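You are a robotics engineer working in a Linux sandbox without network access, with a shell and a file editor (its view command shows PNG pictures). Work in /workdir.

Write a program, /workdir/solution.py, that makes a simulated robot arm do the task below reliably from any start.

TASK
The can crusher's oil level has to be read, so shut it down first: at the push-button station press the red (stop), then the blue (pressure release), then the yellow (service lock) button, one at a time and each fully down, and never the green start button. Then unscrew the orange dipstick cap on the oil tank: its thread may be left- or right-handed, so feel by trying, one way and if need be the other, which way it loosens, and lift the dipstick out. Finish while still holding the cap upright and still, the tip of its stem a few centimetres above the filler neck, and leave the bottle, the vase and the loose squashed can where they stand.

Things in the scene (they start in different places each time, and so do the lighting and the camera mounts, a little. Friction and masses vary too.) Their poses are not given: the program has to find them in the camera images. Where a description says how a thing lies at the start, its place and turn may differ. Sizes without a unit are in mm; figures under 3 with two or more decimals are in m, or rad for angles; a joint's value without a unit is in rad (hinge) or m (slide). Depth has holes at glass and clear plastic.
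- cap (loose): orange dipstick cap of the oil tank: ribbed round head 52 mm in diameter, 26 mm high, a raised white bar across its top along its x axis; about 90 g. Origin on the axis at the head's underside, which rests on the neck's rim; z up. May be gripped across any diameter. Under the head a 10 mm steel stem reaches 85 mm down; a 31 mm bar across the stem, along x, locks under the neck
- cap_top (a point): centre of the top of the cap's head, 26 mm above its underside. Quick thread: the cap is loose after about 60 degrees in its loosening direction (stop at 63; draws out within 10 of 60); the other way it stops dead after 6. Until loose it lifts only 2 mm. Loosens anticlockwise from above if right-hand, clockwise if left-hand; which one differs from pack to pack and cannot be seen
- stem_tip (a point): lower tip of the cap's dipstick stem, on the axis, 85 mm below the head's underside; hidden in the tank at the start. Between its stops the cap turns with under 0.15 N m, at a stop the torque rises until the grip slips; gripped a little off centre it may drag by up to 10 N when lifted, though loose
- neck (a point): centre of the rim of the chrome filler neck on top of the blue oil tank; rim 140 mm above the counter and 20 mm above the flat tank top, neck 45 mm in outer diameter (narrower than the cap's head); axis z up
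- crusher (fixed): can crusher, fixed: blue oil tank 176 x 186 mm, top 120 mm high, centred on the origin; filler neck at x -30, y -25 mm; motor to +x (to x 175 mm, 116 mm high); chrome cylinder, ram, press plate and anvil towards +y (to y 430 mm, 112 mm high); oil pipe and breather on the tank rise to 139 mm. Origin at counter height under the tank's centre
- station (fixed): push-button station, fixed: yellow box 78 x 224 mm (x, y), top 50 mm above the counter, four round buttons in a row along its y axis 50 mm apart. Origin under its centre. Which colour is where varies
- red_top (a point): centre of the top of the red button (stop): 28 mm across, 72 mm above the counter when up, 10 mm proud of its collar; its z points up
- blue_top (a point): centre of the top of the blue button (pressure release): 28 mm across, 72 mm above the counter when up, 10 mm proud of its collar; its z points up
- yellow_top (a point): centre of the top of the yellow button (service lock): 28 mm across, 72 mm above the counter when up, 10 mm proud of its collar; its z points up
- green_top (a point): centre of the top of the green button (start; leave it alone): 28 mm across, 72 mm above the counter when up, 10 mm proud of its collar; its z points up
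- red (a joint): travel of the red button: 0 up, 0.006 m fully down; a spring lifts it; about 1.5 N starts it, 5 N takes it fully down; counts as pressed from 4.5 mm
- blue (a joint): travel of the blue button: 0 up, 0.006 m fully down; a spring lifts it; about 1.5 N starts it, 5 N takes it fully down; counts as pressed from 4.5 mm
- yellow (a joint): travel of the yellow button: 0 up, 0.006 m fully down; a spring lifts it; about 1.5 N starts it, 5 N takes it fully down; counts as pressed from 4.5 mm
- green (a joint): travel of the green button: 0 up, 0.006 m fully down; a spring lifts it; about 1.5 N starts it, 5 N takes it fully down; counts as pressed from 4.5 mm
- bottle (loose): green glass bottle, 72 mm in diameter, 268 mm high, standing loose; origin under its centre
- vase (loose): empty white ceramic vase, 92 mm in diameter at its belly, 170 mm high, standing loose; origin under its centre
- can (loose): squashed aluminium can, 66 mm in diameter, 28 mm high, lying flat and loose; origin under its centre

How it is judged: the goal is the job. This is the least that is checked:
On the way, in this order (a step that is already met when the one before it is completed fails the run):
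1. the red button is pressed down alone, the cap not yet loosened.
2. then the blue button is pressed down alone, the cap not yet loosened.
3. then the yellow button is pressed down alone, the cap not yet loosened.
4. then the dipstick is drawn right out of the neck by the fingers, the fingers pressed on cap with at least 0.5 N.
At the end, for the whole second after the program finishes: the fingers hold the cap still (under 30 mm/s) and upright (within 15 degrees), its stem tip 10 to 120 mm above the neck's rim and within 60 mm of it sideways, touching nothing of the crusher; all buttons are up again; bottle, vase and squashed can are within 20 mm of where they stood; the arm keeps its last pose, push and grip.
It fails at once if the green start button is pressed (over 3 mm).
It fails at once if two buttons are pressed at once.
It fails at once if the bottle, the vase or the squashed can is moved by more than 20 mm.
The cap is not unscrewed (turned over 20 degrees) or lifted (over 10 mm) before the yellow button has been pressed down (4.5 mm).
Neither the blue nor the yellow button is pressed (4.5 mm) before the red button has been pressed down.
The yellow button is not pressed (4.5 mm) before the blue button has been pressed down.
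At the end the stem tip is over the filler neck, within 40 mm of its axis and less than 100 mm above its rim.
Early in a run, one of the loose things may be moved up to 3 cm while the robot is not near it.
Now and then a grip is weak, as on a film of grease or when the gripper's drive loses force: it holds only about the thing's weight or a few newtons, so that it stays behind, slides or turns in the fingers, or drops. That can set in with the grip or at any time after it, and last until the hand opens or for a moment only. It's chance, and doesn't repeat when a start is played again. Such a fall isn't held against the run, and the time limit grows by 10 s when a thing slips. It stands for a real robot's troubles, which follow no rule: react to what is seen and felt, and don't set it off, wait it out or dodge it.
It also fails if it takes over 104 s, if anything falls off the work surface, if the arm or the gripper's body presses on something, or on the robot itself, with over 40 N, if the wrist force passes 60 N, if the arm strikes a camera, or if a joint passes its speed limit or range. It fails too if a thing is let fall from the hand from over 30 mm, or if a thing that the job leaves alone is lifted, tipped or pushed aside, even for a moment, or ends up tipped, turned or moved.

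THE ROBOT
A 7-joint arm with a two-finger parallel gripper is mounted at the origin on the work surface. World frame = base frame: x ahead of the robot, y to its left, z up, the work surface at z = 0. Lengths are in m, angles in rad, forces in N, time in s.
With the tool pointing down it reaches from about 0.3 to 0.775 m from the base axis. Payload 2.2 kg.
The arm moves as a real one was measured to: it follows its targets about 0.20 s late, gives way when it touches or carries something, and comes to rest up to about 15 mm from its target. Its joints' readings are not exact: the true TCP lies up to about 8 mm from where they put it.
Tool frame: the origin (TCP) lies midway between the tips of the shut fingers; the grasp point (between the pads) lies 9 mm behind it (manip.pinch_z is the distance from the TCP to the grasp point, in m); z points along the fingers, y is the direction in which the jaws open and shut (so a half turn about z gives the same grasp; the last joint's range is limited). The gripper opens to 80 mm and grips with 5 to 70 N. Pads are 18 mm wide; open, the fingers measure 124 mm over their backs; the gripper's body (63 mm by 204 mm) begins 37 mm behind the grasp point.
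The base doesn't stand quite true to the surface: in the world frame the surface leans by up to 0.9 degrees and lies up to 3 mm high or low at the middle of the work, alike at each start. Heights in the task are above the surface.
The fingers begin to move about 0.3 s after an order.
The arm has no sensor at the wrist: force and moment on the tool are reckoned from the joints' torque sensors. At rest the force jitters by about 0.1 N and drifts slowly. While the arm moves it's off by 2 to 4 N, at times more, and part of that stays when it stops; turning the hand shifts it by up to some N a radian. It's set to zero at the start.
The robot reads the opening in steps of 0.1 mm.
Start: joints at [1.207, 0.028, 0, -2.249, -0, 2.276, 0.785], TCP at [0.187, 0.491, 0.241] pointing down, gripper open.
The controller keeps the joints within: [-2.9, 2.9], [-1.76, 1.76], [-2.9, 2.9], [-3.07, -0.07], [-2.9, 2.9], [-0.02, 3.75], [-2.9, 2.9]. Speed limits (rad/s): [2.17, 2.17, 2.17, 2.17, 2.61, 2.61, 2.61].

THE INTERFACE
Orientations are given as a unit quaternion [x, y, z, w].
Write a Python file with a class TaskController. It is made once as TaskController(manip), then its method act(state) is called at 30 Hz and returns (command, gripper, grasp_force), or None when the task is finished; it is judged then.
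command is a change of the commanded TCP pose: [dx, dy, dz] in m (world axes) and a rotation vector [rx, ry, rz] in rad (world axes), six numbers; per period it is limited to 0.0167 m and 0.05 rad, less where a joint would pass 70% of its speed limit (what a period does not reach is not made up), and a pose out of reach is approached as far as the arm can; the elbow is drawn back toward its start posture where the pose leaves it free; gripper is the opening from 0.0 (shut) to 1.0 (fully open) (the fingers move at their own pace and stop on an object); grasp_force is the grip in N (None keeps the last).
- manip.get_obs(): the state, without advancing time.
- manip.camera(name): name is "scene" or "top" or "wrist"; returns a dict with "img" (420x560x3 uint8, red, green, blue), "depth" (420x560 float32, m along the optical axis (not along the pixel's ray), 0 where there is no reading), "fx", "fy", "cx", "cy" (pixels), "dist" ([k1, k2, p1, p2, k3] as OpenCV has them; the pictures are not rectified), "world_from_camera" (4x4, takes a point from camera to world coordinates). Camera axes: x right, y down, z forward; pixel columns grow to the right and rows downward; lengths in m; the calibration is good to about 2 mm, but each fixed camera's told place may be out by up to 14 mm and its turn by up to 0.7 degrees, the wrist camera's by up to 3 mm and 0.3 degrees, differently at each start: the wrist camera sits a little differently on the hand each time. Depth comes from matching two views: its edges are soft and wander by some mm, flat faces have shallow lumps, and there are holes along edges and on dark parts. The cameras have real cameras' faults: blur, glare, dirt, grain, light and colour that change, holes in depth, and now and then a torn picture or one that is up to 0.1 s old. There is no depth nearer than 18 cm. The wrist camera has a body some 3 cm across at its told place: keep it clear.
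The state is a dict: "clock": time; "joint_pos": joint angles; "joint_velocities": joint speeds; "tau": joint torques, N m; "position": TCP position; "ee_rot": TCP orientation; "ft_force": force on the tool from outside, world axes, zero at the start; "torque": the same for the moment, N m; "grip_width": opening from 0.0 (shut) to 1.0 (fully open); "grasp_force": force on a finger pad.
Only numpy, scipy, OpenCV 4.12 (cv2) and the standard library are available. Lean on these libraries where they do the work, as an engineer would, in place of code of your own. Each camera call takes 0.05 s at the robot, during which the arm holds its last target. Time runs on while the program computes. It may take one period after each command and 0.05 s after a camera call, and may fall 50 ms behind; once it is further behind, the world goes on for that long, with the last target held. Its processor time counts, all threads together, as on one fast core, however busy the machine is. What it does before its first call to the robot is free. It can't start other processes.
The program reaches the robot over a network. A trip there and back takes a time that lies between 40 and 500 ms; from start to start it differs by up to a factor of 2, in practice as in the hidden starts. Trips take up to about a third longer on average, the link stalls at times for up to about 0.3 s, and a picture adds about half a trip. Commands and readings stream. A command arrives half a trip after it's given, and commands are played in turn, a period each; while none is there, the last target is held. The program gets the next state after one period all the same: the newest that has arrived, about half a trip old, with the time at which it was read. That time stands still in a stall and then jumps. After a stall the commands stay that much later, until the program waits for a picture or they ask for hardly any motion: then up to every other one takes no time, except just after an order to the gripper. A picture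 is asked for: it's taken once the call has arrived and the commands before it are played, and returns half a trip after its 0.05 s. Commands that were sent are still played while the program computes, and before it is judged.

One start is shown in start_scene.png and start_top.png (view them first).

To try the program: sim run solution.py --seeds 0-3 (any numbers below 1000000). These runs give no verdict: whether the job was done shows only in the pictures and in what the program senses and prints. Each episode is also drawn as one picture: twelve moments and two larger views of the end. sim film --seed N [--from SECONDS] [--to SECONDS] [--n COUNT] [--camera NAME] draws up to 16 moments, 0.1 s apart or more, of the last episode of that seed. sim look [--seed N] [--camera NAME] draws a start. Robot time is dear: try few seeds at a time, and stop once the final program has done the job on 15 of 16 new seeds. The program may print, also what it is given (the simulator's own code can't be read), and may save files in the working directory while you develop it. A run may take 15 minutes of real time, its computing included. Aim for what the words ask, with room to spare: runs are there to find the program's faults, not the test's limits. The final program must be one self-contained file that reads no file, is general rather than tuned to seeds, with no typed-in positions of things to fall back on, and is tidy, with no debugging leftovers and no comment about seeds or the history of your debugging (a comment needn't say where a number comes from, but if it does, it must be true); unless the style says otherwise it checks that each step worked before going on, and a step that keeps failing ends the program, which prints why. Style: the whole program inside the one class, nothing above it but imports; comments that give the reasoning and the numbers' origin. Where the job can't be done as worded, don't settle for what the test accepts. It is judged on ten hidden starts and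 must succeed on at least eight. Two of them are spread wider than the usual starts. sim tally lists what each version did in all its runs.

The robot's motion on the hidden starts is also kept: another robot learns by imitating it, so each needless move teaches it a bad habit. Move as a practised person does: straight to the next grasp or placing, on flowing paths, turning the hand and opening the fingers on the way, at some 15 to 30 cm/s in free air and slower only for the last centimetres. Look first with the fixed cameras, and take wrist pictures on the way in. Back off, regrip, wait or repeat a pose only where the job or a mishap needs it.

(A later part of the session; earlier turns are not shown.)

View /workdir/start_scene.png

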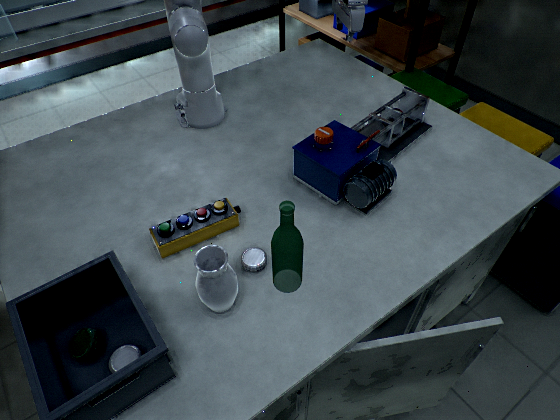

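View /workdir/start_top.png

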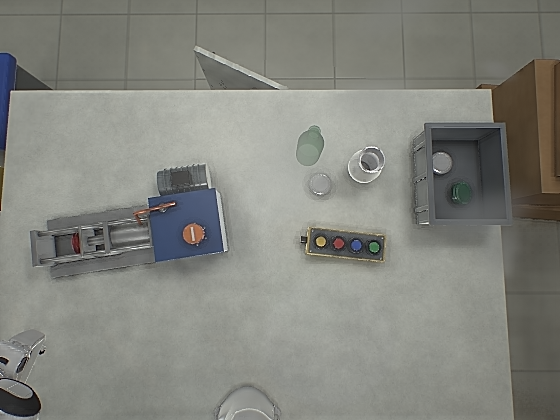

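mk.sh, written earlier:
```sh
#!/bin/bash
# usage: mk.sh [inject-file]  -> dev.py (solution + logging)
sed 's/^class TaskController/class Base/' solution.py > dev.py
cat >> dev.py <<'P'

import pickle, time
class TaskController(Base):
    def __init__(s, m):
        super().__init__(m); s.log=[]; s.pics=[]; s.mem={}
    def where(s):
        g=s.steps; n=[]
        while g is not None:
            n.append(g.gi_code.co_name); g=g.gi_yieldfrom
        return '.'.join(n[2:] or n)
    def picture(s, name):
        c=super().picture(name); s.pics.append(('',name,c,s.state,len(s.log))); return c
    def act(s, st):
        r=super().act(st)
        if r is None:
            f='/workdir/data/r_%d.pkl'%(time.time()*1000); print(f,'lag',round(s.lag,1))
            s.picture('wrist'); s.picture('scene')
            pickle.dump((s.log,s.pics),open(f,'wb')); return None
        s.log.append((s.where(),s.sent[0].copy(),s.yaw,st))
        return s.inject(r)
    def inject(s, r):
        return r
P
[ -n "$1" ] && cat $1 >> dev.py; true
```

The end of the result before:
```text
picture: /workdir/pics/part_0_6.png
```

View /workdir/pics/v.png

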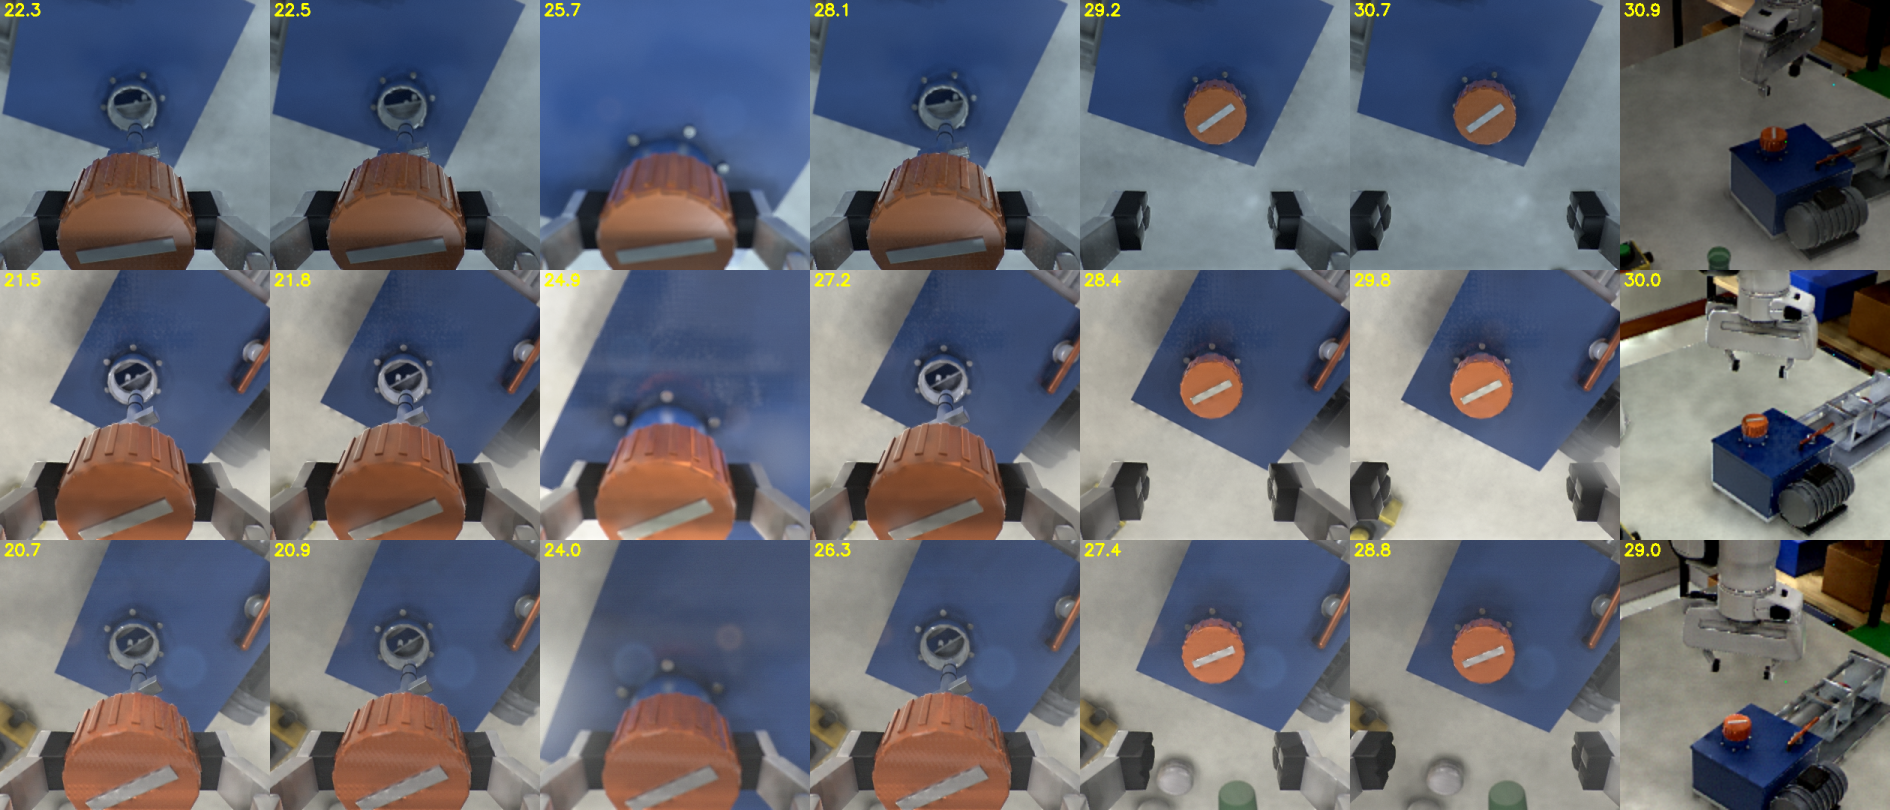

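```bash
cd /workdir; cat > inj_stop.py <<'E'
    def grip(s,cap):
        yield from s.until(lambda:False,.6)
        raise s.Failed('test')
E
./mk.sh inj_stop.py; sim run dev.py --seeds 6 | tee o.txt | grep -E "peaks|pkl"; f=$(grep -o 'data/r_.*pkl' o.txt); python3 - $f <<'E'
import pickle,sys,numpy as np
from scipy.spatial.transform import Rotation as Rot
np.set_printoptions(precision=2,suppress=True,linewidth=200)
log=pickle.load(open(sys.argv[1],'rb'))[0]
for i in range(12,len(log),6):
    l=log[i];st=l[3];print(l[0][-6:],'%.1f'%st['clock'],st['joint_pos'],st['joint_velocities'],((log[i-12][1]-st['position'])*1e3).round(),np.degrees(Rot.from_quat(st['ee_rot']).apply([0,0,1])[:2]).round())
E
python3 t3.py 1 >/dev/null
```

View /workdir/pics/o.png

```text
  peaks (forces smoothed over 0.04 s; joint_speed as a share of its limit): {'wrist_N': 31.92, 'joint_speed': 0.68}
    /workdir/data/r_1799226233516.pkl lag 11.7
glide 0.7 [ 1.21  0.03 -0.   -2.25 -0.    2.28  0.79] [-0.02 -0.01 -0.03 -0.07  0.    0.    0.  ] [-0.  1.  1.] [-0. -0.]
glide 0.9 [ 1.19 -0.   -0.02 -2.3  -0.    2.28  0.76] [-0.17 -0.31 -0.17 -0.44 -0.03  0.08 -0.3 ] [-2. -3.  7.] [-0. -1.]
glide 0.9 [ 1.18 -0.01 -0.03 -2.31 -0.    2.28  0.75] [-0.19 -0.35 -0.19 -0.47 -0.05  0.09 -0.32] [ 15. -49.   7.] [-0. -1.]
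glide 1.3 [ 1.11 -0.18 -0.09 -2.49 -0.03  2.31  0.64] [-0.03 -0.27 -0.01 -0.23 -0.01  0.03 -0.05] [  1. -23.   4.] [ 0. -1.]
glide 1.5 [ 1.09 -0.23 -0.1  -2.54 -0.06  2.31  0.61] [-0.21 -0.33 -0.17 -0.36 -0.22  0.05 -0.27] [ 18. -55.   5.] [ 1. -1.]
glide 1.7 [ 1.03 -0.31 -0.15 -2.63 -0.11  2.33  0.53] [-0.42 -0.47 -0.28 -0.45 -0.28  0.08 -0.49] [ 13. -57.   3.] [ 2. -1.]
glide 1.9 [ 0.93 -0.4  -0.2  -2.72 -0.17  2.35  0.43] [-0.47 -0.46 -0.27 -0.42 -0.31  0.11 -0.52] [ 10. -53.   2.] [ 3. -0.]
glide 2.1 [ 0.84 -0.49 -0.26 -2.79 -0.23  2.37  0.32] [-0.5  -0.39 -0.32 -0.3  -0.34  0.1  -0.58] [ 11. -51.   3.] [4. 0.]
glide 2.3 [ 0.74 -0.55 -0.33 -2.84 -0.3   2.39  0.2 ] [-0.5  -0.27 -0.41 -0.19 -0.35  0.14 -0.64] [ 12. -49.   1.] [6. 1.]
glide 2.5 [ 0.64 -0.59 -0.42 -2.86 -0.37  2.43  0.07] [-0.44 -0.11 -0.48 -0.07 -0.31  0.21 -0.7 ] [ 14. -48.  -0.] [8. 2.]
glide 2.7 [ 0.57 -0.6  -0.53 -2.87 -0.42  2.47 -0.08] [-0.35  0.   -0.54  0.   -0.2   0.27 -0.75] [ 17. -48.  -0.] [10.  3.]
glide 2.9 [ 0.51 -0.6  -0.64 -2.86 -0.44  2.53 -0.24] [-0.21  0.09 -0.57  0.14 -0.    0.27 -0.82] [ 23. -51.  -1.] [12.  4.]
glide 3.1 [ 0.49 -0.56 -0.75 -2.81 -0.44  2.58 -0.4 ] [-0.02  0.28 -0.61  0.29  0.13  0.27 -0.86] [ 26. -53.  -3.] [14.  5.]
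glide 3.3 [ 0.49 -0.49 -0.88 -2.74 -0.36  2.63 -0.61] [ 0.16  0.38 -0.65  0.4   0.57  0.2  -1.08] [ 28. -50.  -2.] [16.  6.]
glide 3.5 [ 0.56 -0.41 -1.03 -2.65 -0.22  2.66 -0.83] [ 0.6   0.42 -0.93  0.51  0.86  0.1  -1.19] [ 31. -52.  -2.] [18.  7.]
glide 3.7 [ 0.74 -0.32 -1.26 -2.54 -0.04  2.67 -1.06] [ 1.18  0.39 -1.4   0.56  0.76 -0.   -0.98] [ 32. -55.   4.] [19.  8.]
glide 3.9 [ 1.   -0.27 -1.55 -2.44  0.04  2.67 -1.18] [ 1.34  0.06 -1.47  0.54 -0.01  0.   -0.25] [ 34. -67.   9.] [20.  7.]
.glide 4.1 [ 1.24 -0.3  -1.82 -2.31 -0.01  2.65 -1.2 ] [ 0.92 -0.29 -1.07  0.73 -0.46 -0.27  0.  ] [ 29. -66.   2.] [21.  5.]
.glide 4.9 [ 1.37 -0.49 -1.99 -2.14 -0.18  2.58 -1.18] [ 0.01 -0.    0.    0.01 -0.    0.    0.01] [ 13. -25.   6.] [22.  7.]
.glide 5.1 [ 1.39 -0.5  -2.   -2.12 -0.2   2.58 -1.17] [ 0.25 -0.14 -0.24  0.2  -0.26 -0.01  0.14] [ 12. -24.   1.] [22.  6.]
.glide 5.3 [ 1.45 -0.54 -2.06 -2.08 -0.27  2.58 -1.14] [ 0.27 -0.32 -0.35  0.1  -0.36  0.04  0.13] [ 17. -27.  -3.] [21.  6.]
.glide 5.5 [ 1.51 -0.62 -2.15 -2.06 -0.34  2.61 -1.12] [ 0.29 -0.44 -0.41  0.13 -0.37  0.22  0.08] [ 19. -25.  -3.] [21.  6.]
press 5.7 [ 1.56 -0.71 -2.22 -2.02 -0.41  2.65 -1.11] [ 0.29 -0.46 -0.33  0.31 -0.29  0.09  0.04] [ 19. -26.  -2.] [21.  7.]
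press 5.9 [ 1.61 -0.79 -2.27 -1.97 -0.46  2.66 -1.1 ] [ 0.14 -0.3  -0.14  0.19 -0.19  0.06  0.05] [ 19. -29.  -1.] [21.  7.]
press 6.1 [ 1.62 -0.84 -2.28 -1.94 -0.49  2.67 -1.09] [ 0.02 -0.13 -0.02  0.06 -0.12  0.02  0.05] [ 16. -29.   0.] [21.  7.]
press 6.3 [ 1.63 -0.85 -2.28 -1.93 -0.51  2.67 -1.08] [ 0.02 -0.07 -0.    0.09 -0.08 -0.    0.03] [ 14. -27.  -1.] [21.  7.]
press 6.5 [ 1.63 -0.87 -2.28 -1.91 -0.52  2.67 -1.07] [ 0.04 -0.1  -0.01  0.1  -0.07 -0.    0.03] [ 14. -28.  -3.] [22.  7.]
press 6.7 [ 1.64 -0.89 -2.29 -1.9  -0.54  2.67 -1.06] [-0.   -0.07 -0.    0.04 -0.08  0.    0.03] [ 13. -28.  -3.] [22.  7.]
press 6.9 [ 1.64 -0.9  -2.29 -1.89 -0.55  2.67 -1.06] [ 0.   -0.05 -0.01  0.02 -0.08  0.    0.04] [ 12. -28.  -2.] [22.  7.]
press 7.1 [ 1.64 -0.9  -2.29 -1.89 -0.57  2.67 -1.05] [ 0.   -0.02 -0.    0.01 -0.06  0.    0.04] [ 12. -28.  -3.] [22.  7.]
press 7.3 [ 1.64 -0.91 -2.29 -1.89 -0.58  2.67 -1.04] [ 0.   -0.05 -0.    0.02 -0.08  0.    0.04] [ 13. -28.  -5.] [22.  7.]
press 7.5 [ 1.64 -0.92 -2.29 -1.88 -0.59  2.67 -1.03] [ 0.    0.    0.   -0.   -0.04 -0.    0.05] [ 12. -28. -10.] [22.  7.]
.glide 7.7 [ 1.64 -0.92 -2.29 -1.88 -0.6   2.67 -1.03] [ 0.   -0.   -0.   -0.   -0.04  0.    0.04] [ 12. -28. -15.] [22.  7.]
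.glide 7.9 [ 1.64 -0.92 -2.29 -1.88 -0.61  2.67 -1.02] [ 0.   -0.    0.   -0.   -0.02 -0.    0.02] [ 12. -28. -17.] [22.  6.]
.glide 8.1 [ 1.63 -0.92 -2.28 -1.88 -0.61  2.67 -1.02] [-0.08 -0.    0.12  0.01  0.   -0.05  0.  ] [ 11. -27.  -8.] [22.  7.]
.glide 8.3 [ 1.6  -0.92 -2.24 -1.89 -0.61  2.66 -1.01] [-0.19  0.08  0.24 -0.15  0.    0.    0.08] [  7. -27.   4.] [23.  7.]
.glide 8.5 [ 1.57 -0.88 -2.2  -1.96 -0.62  2.67 -0.98] [-0.17  0.28  0.14 -0.6  -0.08  0.24  0.28] [ -1. -20.   5.] [23.  8.]
.glide 8.7 [ 1.54 -0.81 -2.18 -2.1  -0.63  2.74 -0.91] [-0.07  0.33  0.05 -0.65 -0.09  0.37  0.32] [ -4. -21.   5.] [22.  8.]
press 8.9 [ 1.54 -0.76 -2.18 -2.2  -0.65  2.8  -0.86] [ 0.    0.21 -0.01 -0.34 -0.05  0.2   0.18] [ -2. -23.   6.] [22.  8.]
press 9.1 [ 1.54 -0.74 -2.2  -2.23 -0.66  2.83 -0.85] [ 0.05 -0.   -0.15 -0.06 -0.06  0.12  0.02] [  5. -25.   2.] [22.  8.]
press 9.3 [ 1.55 -0.74 -2.22 -2.24 -0.67  2.84 -0.85] [ 0.02 -0.   -0.07  0.   -0.    0.02  0.  ] [  9. -22.   2.] [21.  8.]
press 9.5 [ 1.55 -0.74 -2.23 -2.23 -0.67  2.84 -0.85] [ 0.05 -0.   -0.06  0.06  0.   -0.   -0.  ] [ 13. -26.   0.] [21.  7.]
press 9.7 [ 1.57 -0.74 -2.25 -2.22 -0.67  2.84 -0.85] [ 0.1  -0.02 -0.06  0.08 -0.   -0.   -0.  ] [ 14. -26.  -2.] [21.  7.]
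press 9.9 [ 1.59 -0.75 -2.26 -2.2  -0.67  2.84 -0.85] [ 0.11 -0.05 -0.08  0.08 -0.01  0.   -0.  ] [ 14. -26.  -3.] [21.  7.]
press 10.1 [ 1.61 -0.75 -2.27 -2.2  -0.67  2.84 -0.85] [ 0.05 -0.02 -0.04  0.02 -0.02 -0.   -0.  ] [ 16. -27.  -3.] [21.  7.]
press 10.3 [ 1.61 -0.76 -2.28 -2.19 -0.67  2.85 -0.84] [ 0.06 -0.01 -0.06  0.01 -0.04  0.04  0.01] [ 17. -27.  -5.] [21.  7.]
.glide 10.5 [ 1.62 -0.76 -2.29 -2.19 -0.68  2.85 -0.84] [ 0.02  0.   -0.02  0.   -0.04  0.02  0.04] [ 16. -27. -11.] [21.  7.]
.glide 10.7 [ 1.62 -0.76 -2.29 -2.19 -0.69  2.85 -0.83] [ 0.01  0.01 -0.01 -0.   -0.02  0.    0.02] [ 16. -27. -17.] [21.  6.]
.glide 10.9 [ 1.62 -0.76 -2.29 -2.19 -0.69  2.85 -0.83] [ 0.    0.01  0.   -0.    0.   -0.01 -0.  ] [ 16. -27. -16.] [21.  6.]
.glide 11.1 [ 1.6  -0.75 -2.27 -2.19 -0.69  2.85 -0.83] [-0.21  0.01  0.27  0.    0.02 -0.05  0.  ] [ 15. -26.   1.] [21.  6.]
.glide 11.3 [ 1.56 -0.74 -2.21 -2.22 -0.68  2.85 -0.83] [-0.22  0.2   0.3  -0.33  0.04 -0.    0.09] [  2. -22.   6.] [23.  7.]
press 11.5 [ 1.54 -0.68 -2.18 -2.31 -0.68  2.88 -0.79] [ 0.02  0.25  0.   -0.44 -0.    0.25  0.18] [ -1. -20.   6.] [22.  8.]
press 11.7 [ 1.56 -0.65 -2.2  -2.36 -0.68  2.92 -0.77] [ 0.17  0.05 -0.23 -0.09 -0.    0.16  0.03] [  5. -24.   3.] [22.  8.]
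press 11.9 [ 1.58 -0.65 -2.24 -2.37 -0.68  2.94 -0.77] [ 0.04 -0.   -0.09 -0.   -0.    0.04 -0.  ] [  8. -24.   3.] [22.  8.]
press 12.1 [ 1.59 -0.65 -2.25 -2.36 -0.68  2.94 -0.77] [ 0.03  0.   -0.07  0.04 -0.   -0.   -0.  ] [ 11. -26.   3.] [21.  7.]
press 12.2 [ 1.6  -0.65 -2.26 -2.35 -0.68  2.94 -0.77] [ 0.08 -0.   -0.07  0.05 -0.    0.   -0.  ] [ 14. -26.   1.] [21.  7.]
press 12.5 [ 1.62 -0.65 -2.28 -2.34 -0.68  2.95 -0.77] [ 0.11  0.   -0.08  0.04 -0.    0.    0.  ] [ 14. -25.  -0.] [21.  7.]
press 12.7 [ 1.64 -0.65 -2.29 -2.34 -0.68  2.95 -0.77] [ 0.08 -0.01 -0.07  0.03 -0.    0.02 -0.  ] [ 16. -26.  -3.] [21.  6.]
press 12.9 [ 1.65 -0.65 -2.31 -2.33 -0.68  2.95 -0.77] [ 0.08 -0.   -0.08  0.01  0.    0.04  0.  ] [ 17. -26.  -5.] [21.  6.]
press 13.1 [ 1.67 -0.65 -2.32 -2.33 -0.68  2.96 -0.77] [ 0.08 -0.   -0.09  0.01  0.    0.05  0.  ] [ 17. -26.  -7.] [21.  6.]
glide 13.3 [ 1.68 -0.65 -2.33 -2.33 -0.68  2.97 -0.77] [ 0.03  0.02 -0.04 -0.01 -0.    0.04  0.  ] [ 17. -25. -13.] [21.  6.]
glide 13.5 [ 1.69 -0.64 -2.35 -2.33 -0.68  2.98 -0.77] [ 0.07  0.04 -0.07 -0.02  0.    0.06  0.01] [ 17. -25. -18.] [21.  6.]
glide 13.7 [ 1.7  -0.64 -2.36 -2.34 -0.68  2.99 -0.77] [ 0.05  0.03 -0.05 -0.01  0.    0.03  0.  ] [ 17. -26. -21.] [21.  5.]
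glide 13.9 [ 1.7  -0.63 -2.36 -2.34 -0.67  2.99 -0.77] [-0.05  0.01  0.06 -0.01  0.11 -0.03  0.  ] [ 17. -26.  -0.] [21.  5.]
glide 14.1 [ 1.66 -0.63 -2.3  -2.34 -0.64  2.97 -0.77] [-0.37  0.    0.51 -0.01  0.21 -0.1  -0.07] [ 10. -16.  21.] [22.  6.]
glide 14.3 [ 1.57 -0.6  -2.16 -2.37 -0.58  2.95 -0.78] [-0.5   0.31  0.87 -0.34  0.36 -0.08 -0.  ] [-6.  1. 20.] [24.  8.]
glide 14.5 [ 1.46 -0.52 -1.95 -2.45 -0.49  2.92 -0.76] [-0.65  0.48  1.22 -0.35  0.49 -0.25  0.18] [-9.  0. 13.] [24.  9.]
glide 14.7 [ 1.31 -0.43 -1.69 -2.5  -0.41  2.84 -0.71] [-0.84  0.42  1.45 -0.16  0.35 -0.49  0.39] [-6. -2.  7.] [23.  8.]
glide 14.9 [ 1.17 -0.36 -1.42 -2.51 -0.35  2.74 -0.62] [-0.46  0.33  1.11 -0.    0.29 -0.48  0.46] [ 2.  2. -1.] [20.  7.]
glide 15.1 [ 1.12 -0.3  -1.24 -2.51 -0.28  2.66 -0.53] [-0.07  0.34  0.76  0.11  0.37 -0.46  0.41] [11.  1.  1.] [16.  6.]
glide 15.3 [ 1.12 -0.22 -1.1  -2.46 -0.2   2.55 -0.46] [-0.    0.39  0.63  0.35  0.48 -0.57  0.28] [16.  2.  4.] [11.  5.]
glide 15.5 [ 1.12 -0.14 -0.99 -2.38 -0.1   2.44 -0.42] [ 0.    0.44  0.56  0.48  0.49 -0.6   0.21] [18.  7.  4.] [8. 4.]
.until 16.1 [ 1.01  0.07 -0.75 -2.18  0.05  2.24 -0.37] [-0.16  0.06  0.11  0.04  0.01 -0.03  0.  ] [ 11. -28.   8.] [ 0. -0.]
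.until 16.3 [ 1.    0.07 -0.74 -2.18  0.05  2.23 -0.37] [-0.06  0.    0.04  0.02  0.01 -0.02  0.  ] [ 11. -20.   4.] [ 0. -0.]
.until 16.5 [ 0.96  0.07 -0.72 -2.17  0.05  2.22 -0.37] [-0.27  0.03  0.18  0.07  0.   -0.04 -0.04] [ 12. -21.   2.] [ 0. -0.]
```

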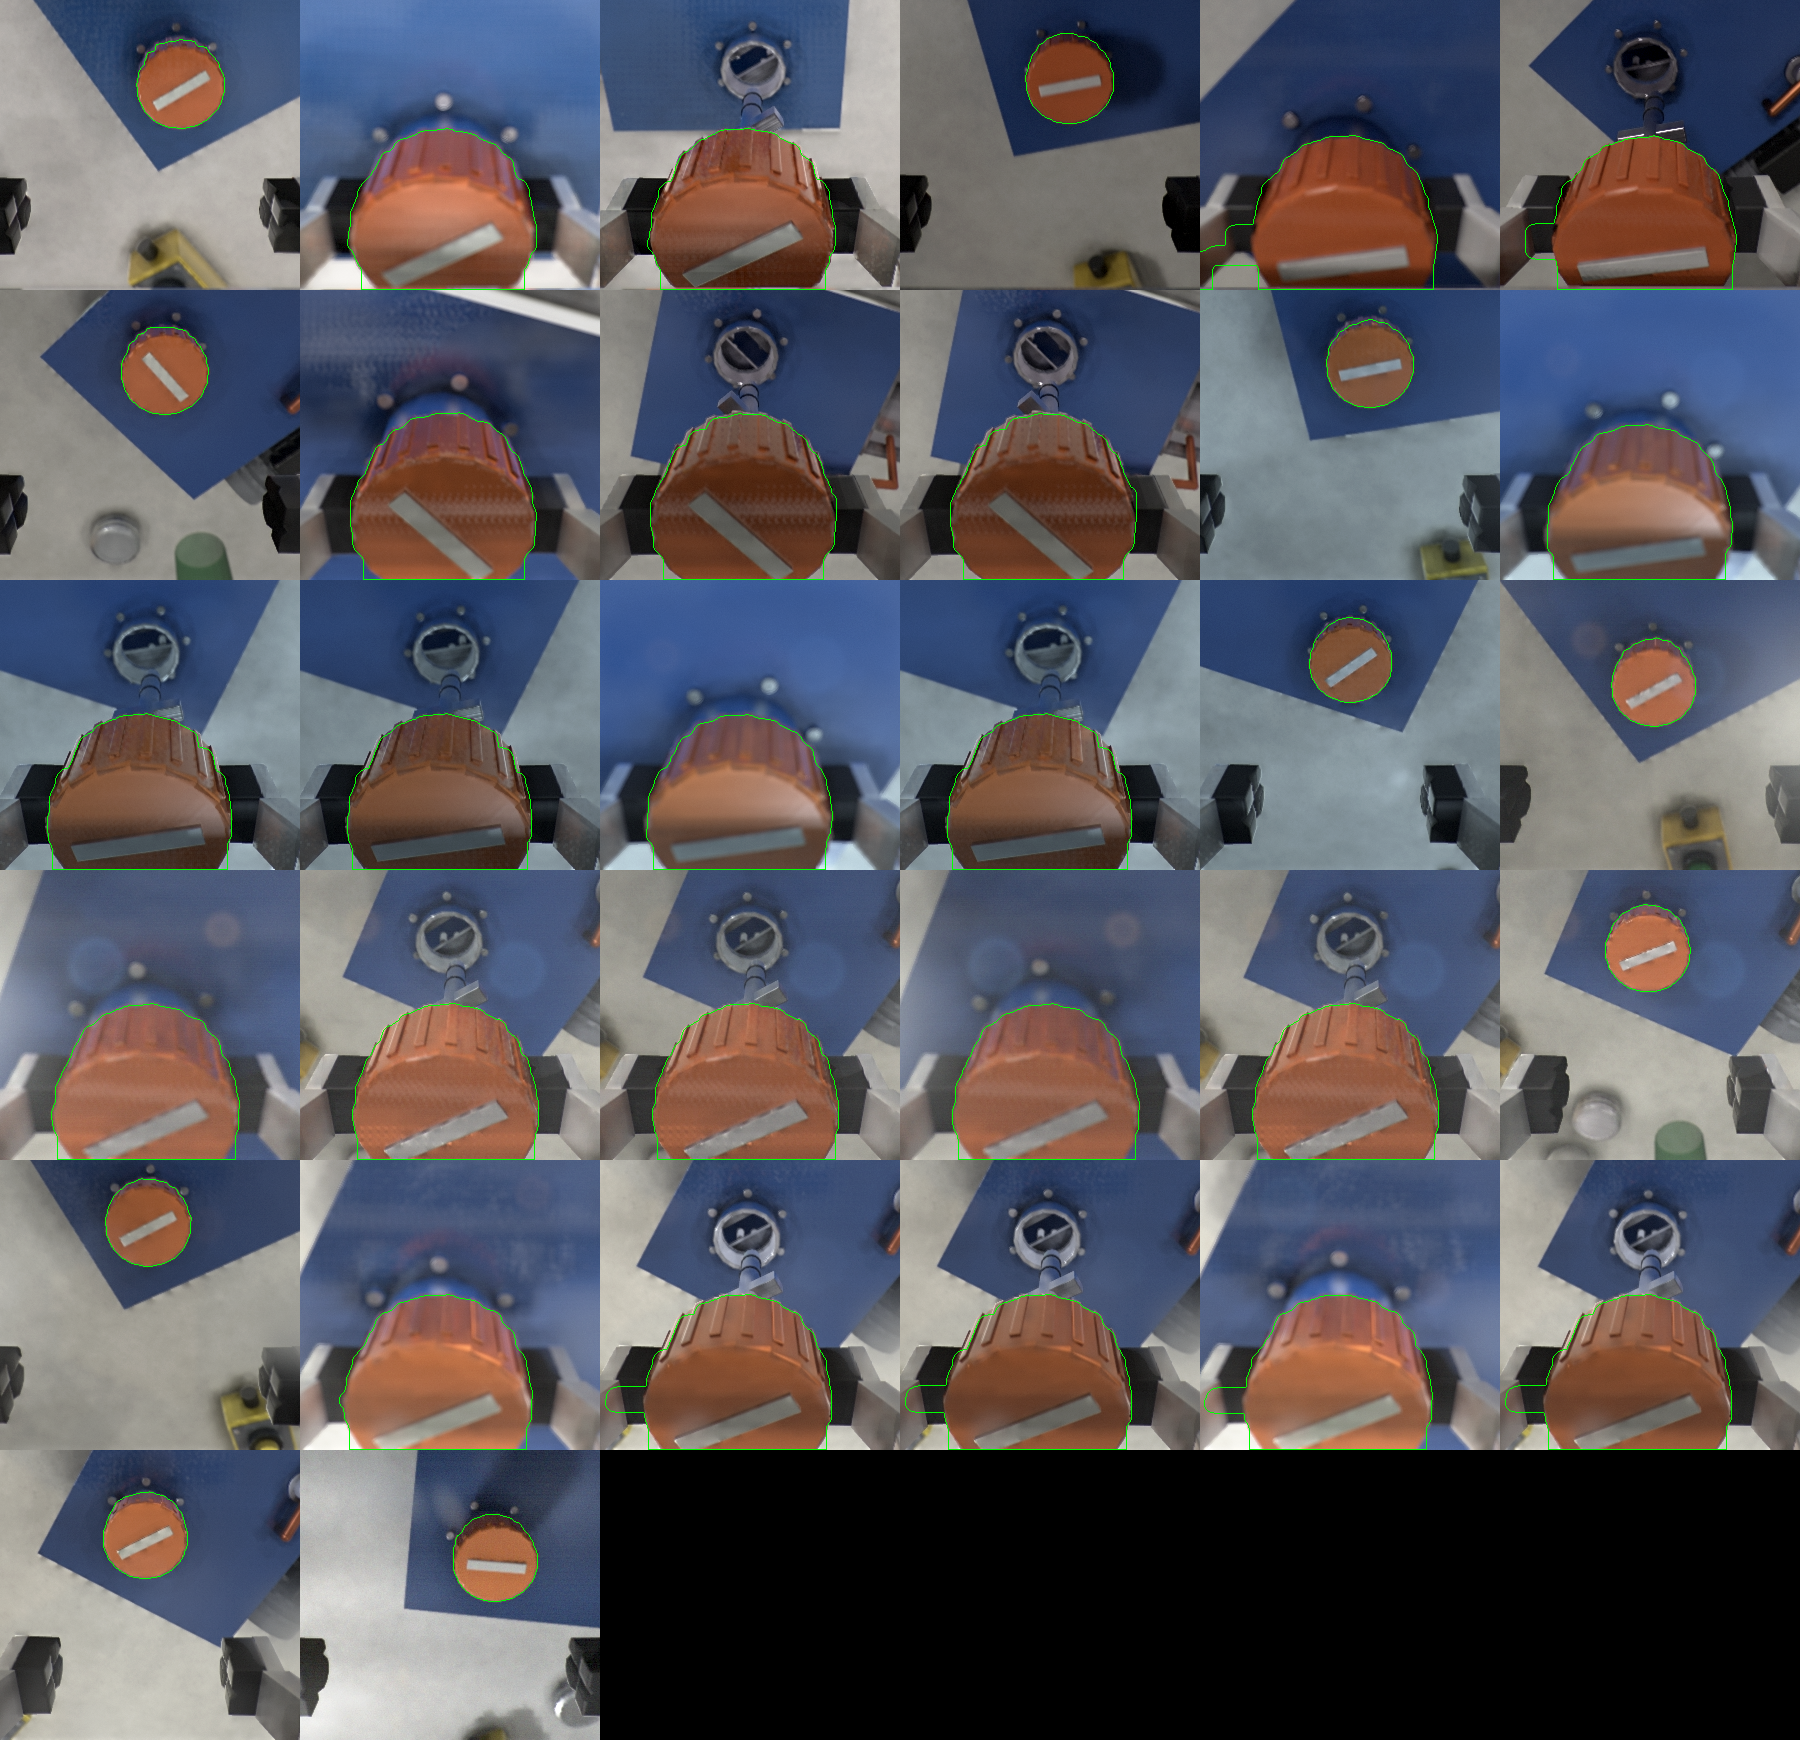

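```bash
cd /workdir; cat > ik.py <<'E'
import numpy as np,pickle,glob
from scipy.spatial.transform import Rotation as Rot
A=[0,0,0,.0825,-.0825,0,.088];D=[.333,0,.316,0,.384,0,0];AL=np.array([0,-1,1,1,-1,1,1])*np.pi/2
Q0=np.array([1.207,.028,0,-2.249,0,2.276,.785]);VM=np.array([2.17]*4+[2.61]*3)
def fk(q):
    T=np.eye(4);Z=[];O=[]
    for a,d,al,t in zip(A,D,AL,q):
        c,s,ca,sa=np.cos(t),np.sin(t),np.cos(al),np.sin(al)
        T=T@np.array([[c,-s,0,a],[s*ca,c*ca,-sa,-d*sa],[s*sa,c*sa,ca,d*ca],[0,0,0,1]]);Z.append(T[:3,2]);O.append(T[:3,3])
    p=T[:3,3]+T[:3,2]*(.107+.1122);R=T[:3,:3]@Rot.from_euler('z',-np.pi/4).as_matrix();Z=np.array(Z)
    return p,R,np.vstack([np.cross(Z,p-np.array(O)).T,Z.T])
def step(q,p,R,k,w):
    q1=q.copy()
    for it in range(2):
        p0,R0,J=fk(q1);e=np.r_[p-p0,Rot.from_matrix(R@R0.T).as_rotvec()];Ji=np.linalg.pinv(J)
        q1=q1+Ji@e+(it==0)*k*(np.eye(7)-Ji@J)@(w*(Q0-q1))
    return q1
if __name__=='__main__':
    np.set_printoptions(precision=2,suppress=True,linewidth=200)
    print(fk(Q0)[0]*1e3)
    L=[pickle.load(open(f,'rb'))[0] for f in sorted(glob.glob('data/r_*'))]
    for l in L: 
        q=np.array([x[3]['joint_pos'] for x in l]);print(q.min(0),q.max(0),np.abs([x[3]['joint_velocities'] for x in l]).max(0))
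    for w in ([0,0,1,0,0,0,0],[1,1,1,1,1,1,1],[0,1,1,1,1,1,0],[0,0,1,0,1,0,0]):
      for k in (.02,.04,.07,.1,.15):
        er=[]
        for l in L[:4]:
            q=Q0.copy();Q=[]
            for x in l[:330]: q=step(q,x[1],Rot.from_euler('xz',[np.pi,x[2]]).as_matrix(),k,np.array(w));Q.append(q)
            er.append(np.sqrt(np.mean((np.array(Q)[:-11,2]-np.array([x[3]['joint_pos'][2] for x in l[11:330]]))**2)))
        print(w,k,np.array(er))
E
OMP_NUM_THREADS=1 python3 ik.py
```

```text
[186.73 490.45 240.85]
[-0.42 -0.43 -0.63 -2.71 -0.23  2.24 -1.02] [ 1.21  0.42  0.25 -2.22  0.19  2.72  0.91] [0.47 0.56 0.29 0.53 0.44 0.55 0.8 ]
[-0.38 -0.46 -0.68 -2.75 -0.27  2.21 -1.07] [ 1.21  0.36  0.25 -2.14  0.21  2.81  0.86] [0.51 0.59 0.34 0.5  0.46 0.51 0.81]
[-0.35 -0.45 -0.64 -2.75 -0.25  2.18 -1.01] [ 1.21  0.37  0.26 -2.01  0.19  2.74  0.79] [0.5  0.55 0.32 0.53 0.42 0.47 0.8 ]
[-0.71 -0.51 -0.86 -2.75 -0.34  2.23 -2.49] [ 1.21  0.6   0.31 -1.9   0.28  2.69  0.79] [0.74 0.73 0.36 0.68 0.75 0.45 1.28]
[-0.47 -0.47 -0.69 -2.75 -0.28  2.23 -1.18] [ 1.21  0.36  0.36 -2.25  0.22  2.75  1.07] [0.51 0.6  0.32 0.49 0.44 0.45 0.82]
[-0.6  -0.46 -0.68 -2.75 -0.27  2.22 -1.24] [ 1.21  0.42  0.3  -2.21  0.22  2.7   0.79] [0.51 0.57 0.31 0.52 0.49 0.43 0.83]
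[-0.46 -0.49 -0.7  -2.75 -0.29  2.24 -1.25] [ 1.21  0.39  0.35 -2.25  0.23  2.8   0.79] [0.52 0.7  0.34 0.47 0.43 0.6  0.82]
[ 0.49 -0.92 -2.36 -2.87 -0.69  2.22 -1.2 ] [ 1.7   0.07  0.   -1.88  0.05  2.99  0.79] [1.34 0.5  1.47 0.73 0.97 0.6  1.24]
[0, 0, 1, 0, 0, 0, 0] 0.02 [0.1  0.1  0.09 0.16]
[0, 0, 1, 0, 0, 0, 0] 0.04 [0.07 0.08 0.07 0.08]
[0, 0, 1, 0, 0, 0, 0] 0.07 [0.16 0.18 0.16 0.21]
[0, 0, 1, 0, 0, 0, 0] 0.1 [0.2  0.22 0.2  0.27]
[0, 0, 1, 0, 0, 0, 0] 0.15 [0.23 0.26 0.23 0.31]
[1, 1, 1, 1, 1, 1, 1] 0.02 [0.23 0.27 0.24 1.43]
[1, 1, 1, 1, 1, 1, 1] 0.04 [0.2  0.24 0.21 1.42]
[1, 1, 1, 1, 1, 1, 1] 0.07 [0.19 0.23 0.2  1.42]
[1, 1, 1, 1, 1, 1, 1] 0.1 [0.18 0.22 0.19 1.42]
[1, 1, 1, 1, 1, 1, 1] 0.15 [0.18 0.22 0.19 1.42]
[0, 1, 1, 1, 1, 1, 0] 0.02 [0.03 0.02 0.03 0.02]
[0, 1, 1, 1, 1, 1, 0] 0.04 [0.1  0.13 0.11 0.16]
[0, 1, 1, 1, 1, 1, 0] 0.07 [0.18 0.21 0.18 0.25]
[0, 1, 1, 1, 1, 1, 0] 0.1 [0.21 0.24 0.21 0.3 ]
[0, 1, 1, 1, 1, 1, 0] 0.15 [0.24 0.27 0.24 0.33]
[0, 0, 1, 0, 1, 0, 0] 0.02 [0.04 0.03 0.04 0.05]
[0, 0, 1, 0, 1, 0, 0] 0.04 [0.1  0.12 0.1  0.14]
[0, 0, 1, 0, 1, 0, 0] 0.07 [0.17 0.2  0.18 0.24]
[0, 0, 1, 0, 1, 0, 0] 0.1 [0.21 0.24 0.21 0.29]
[0, 0, 1, 0, 1, 0, 0] 0.15 [0.24 0.27 0.24 0.33]
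```

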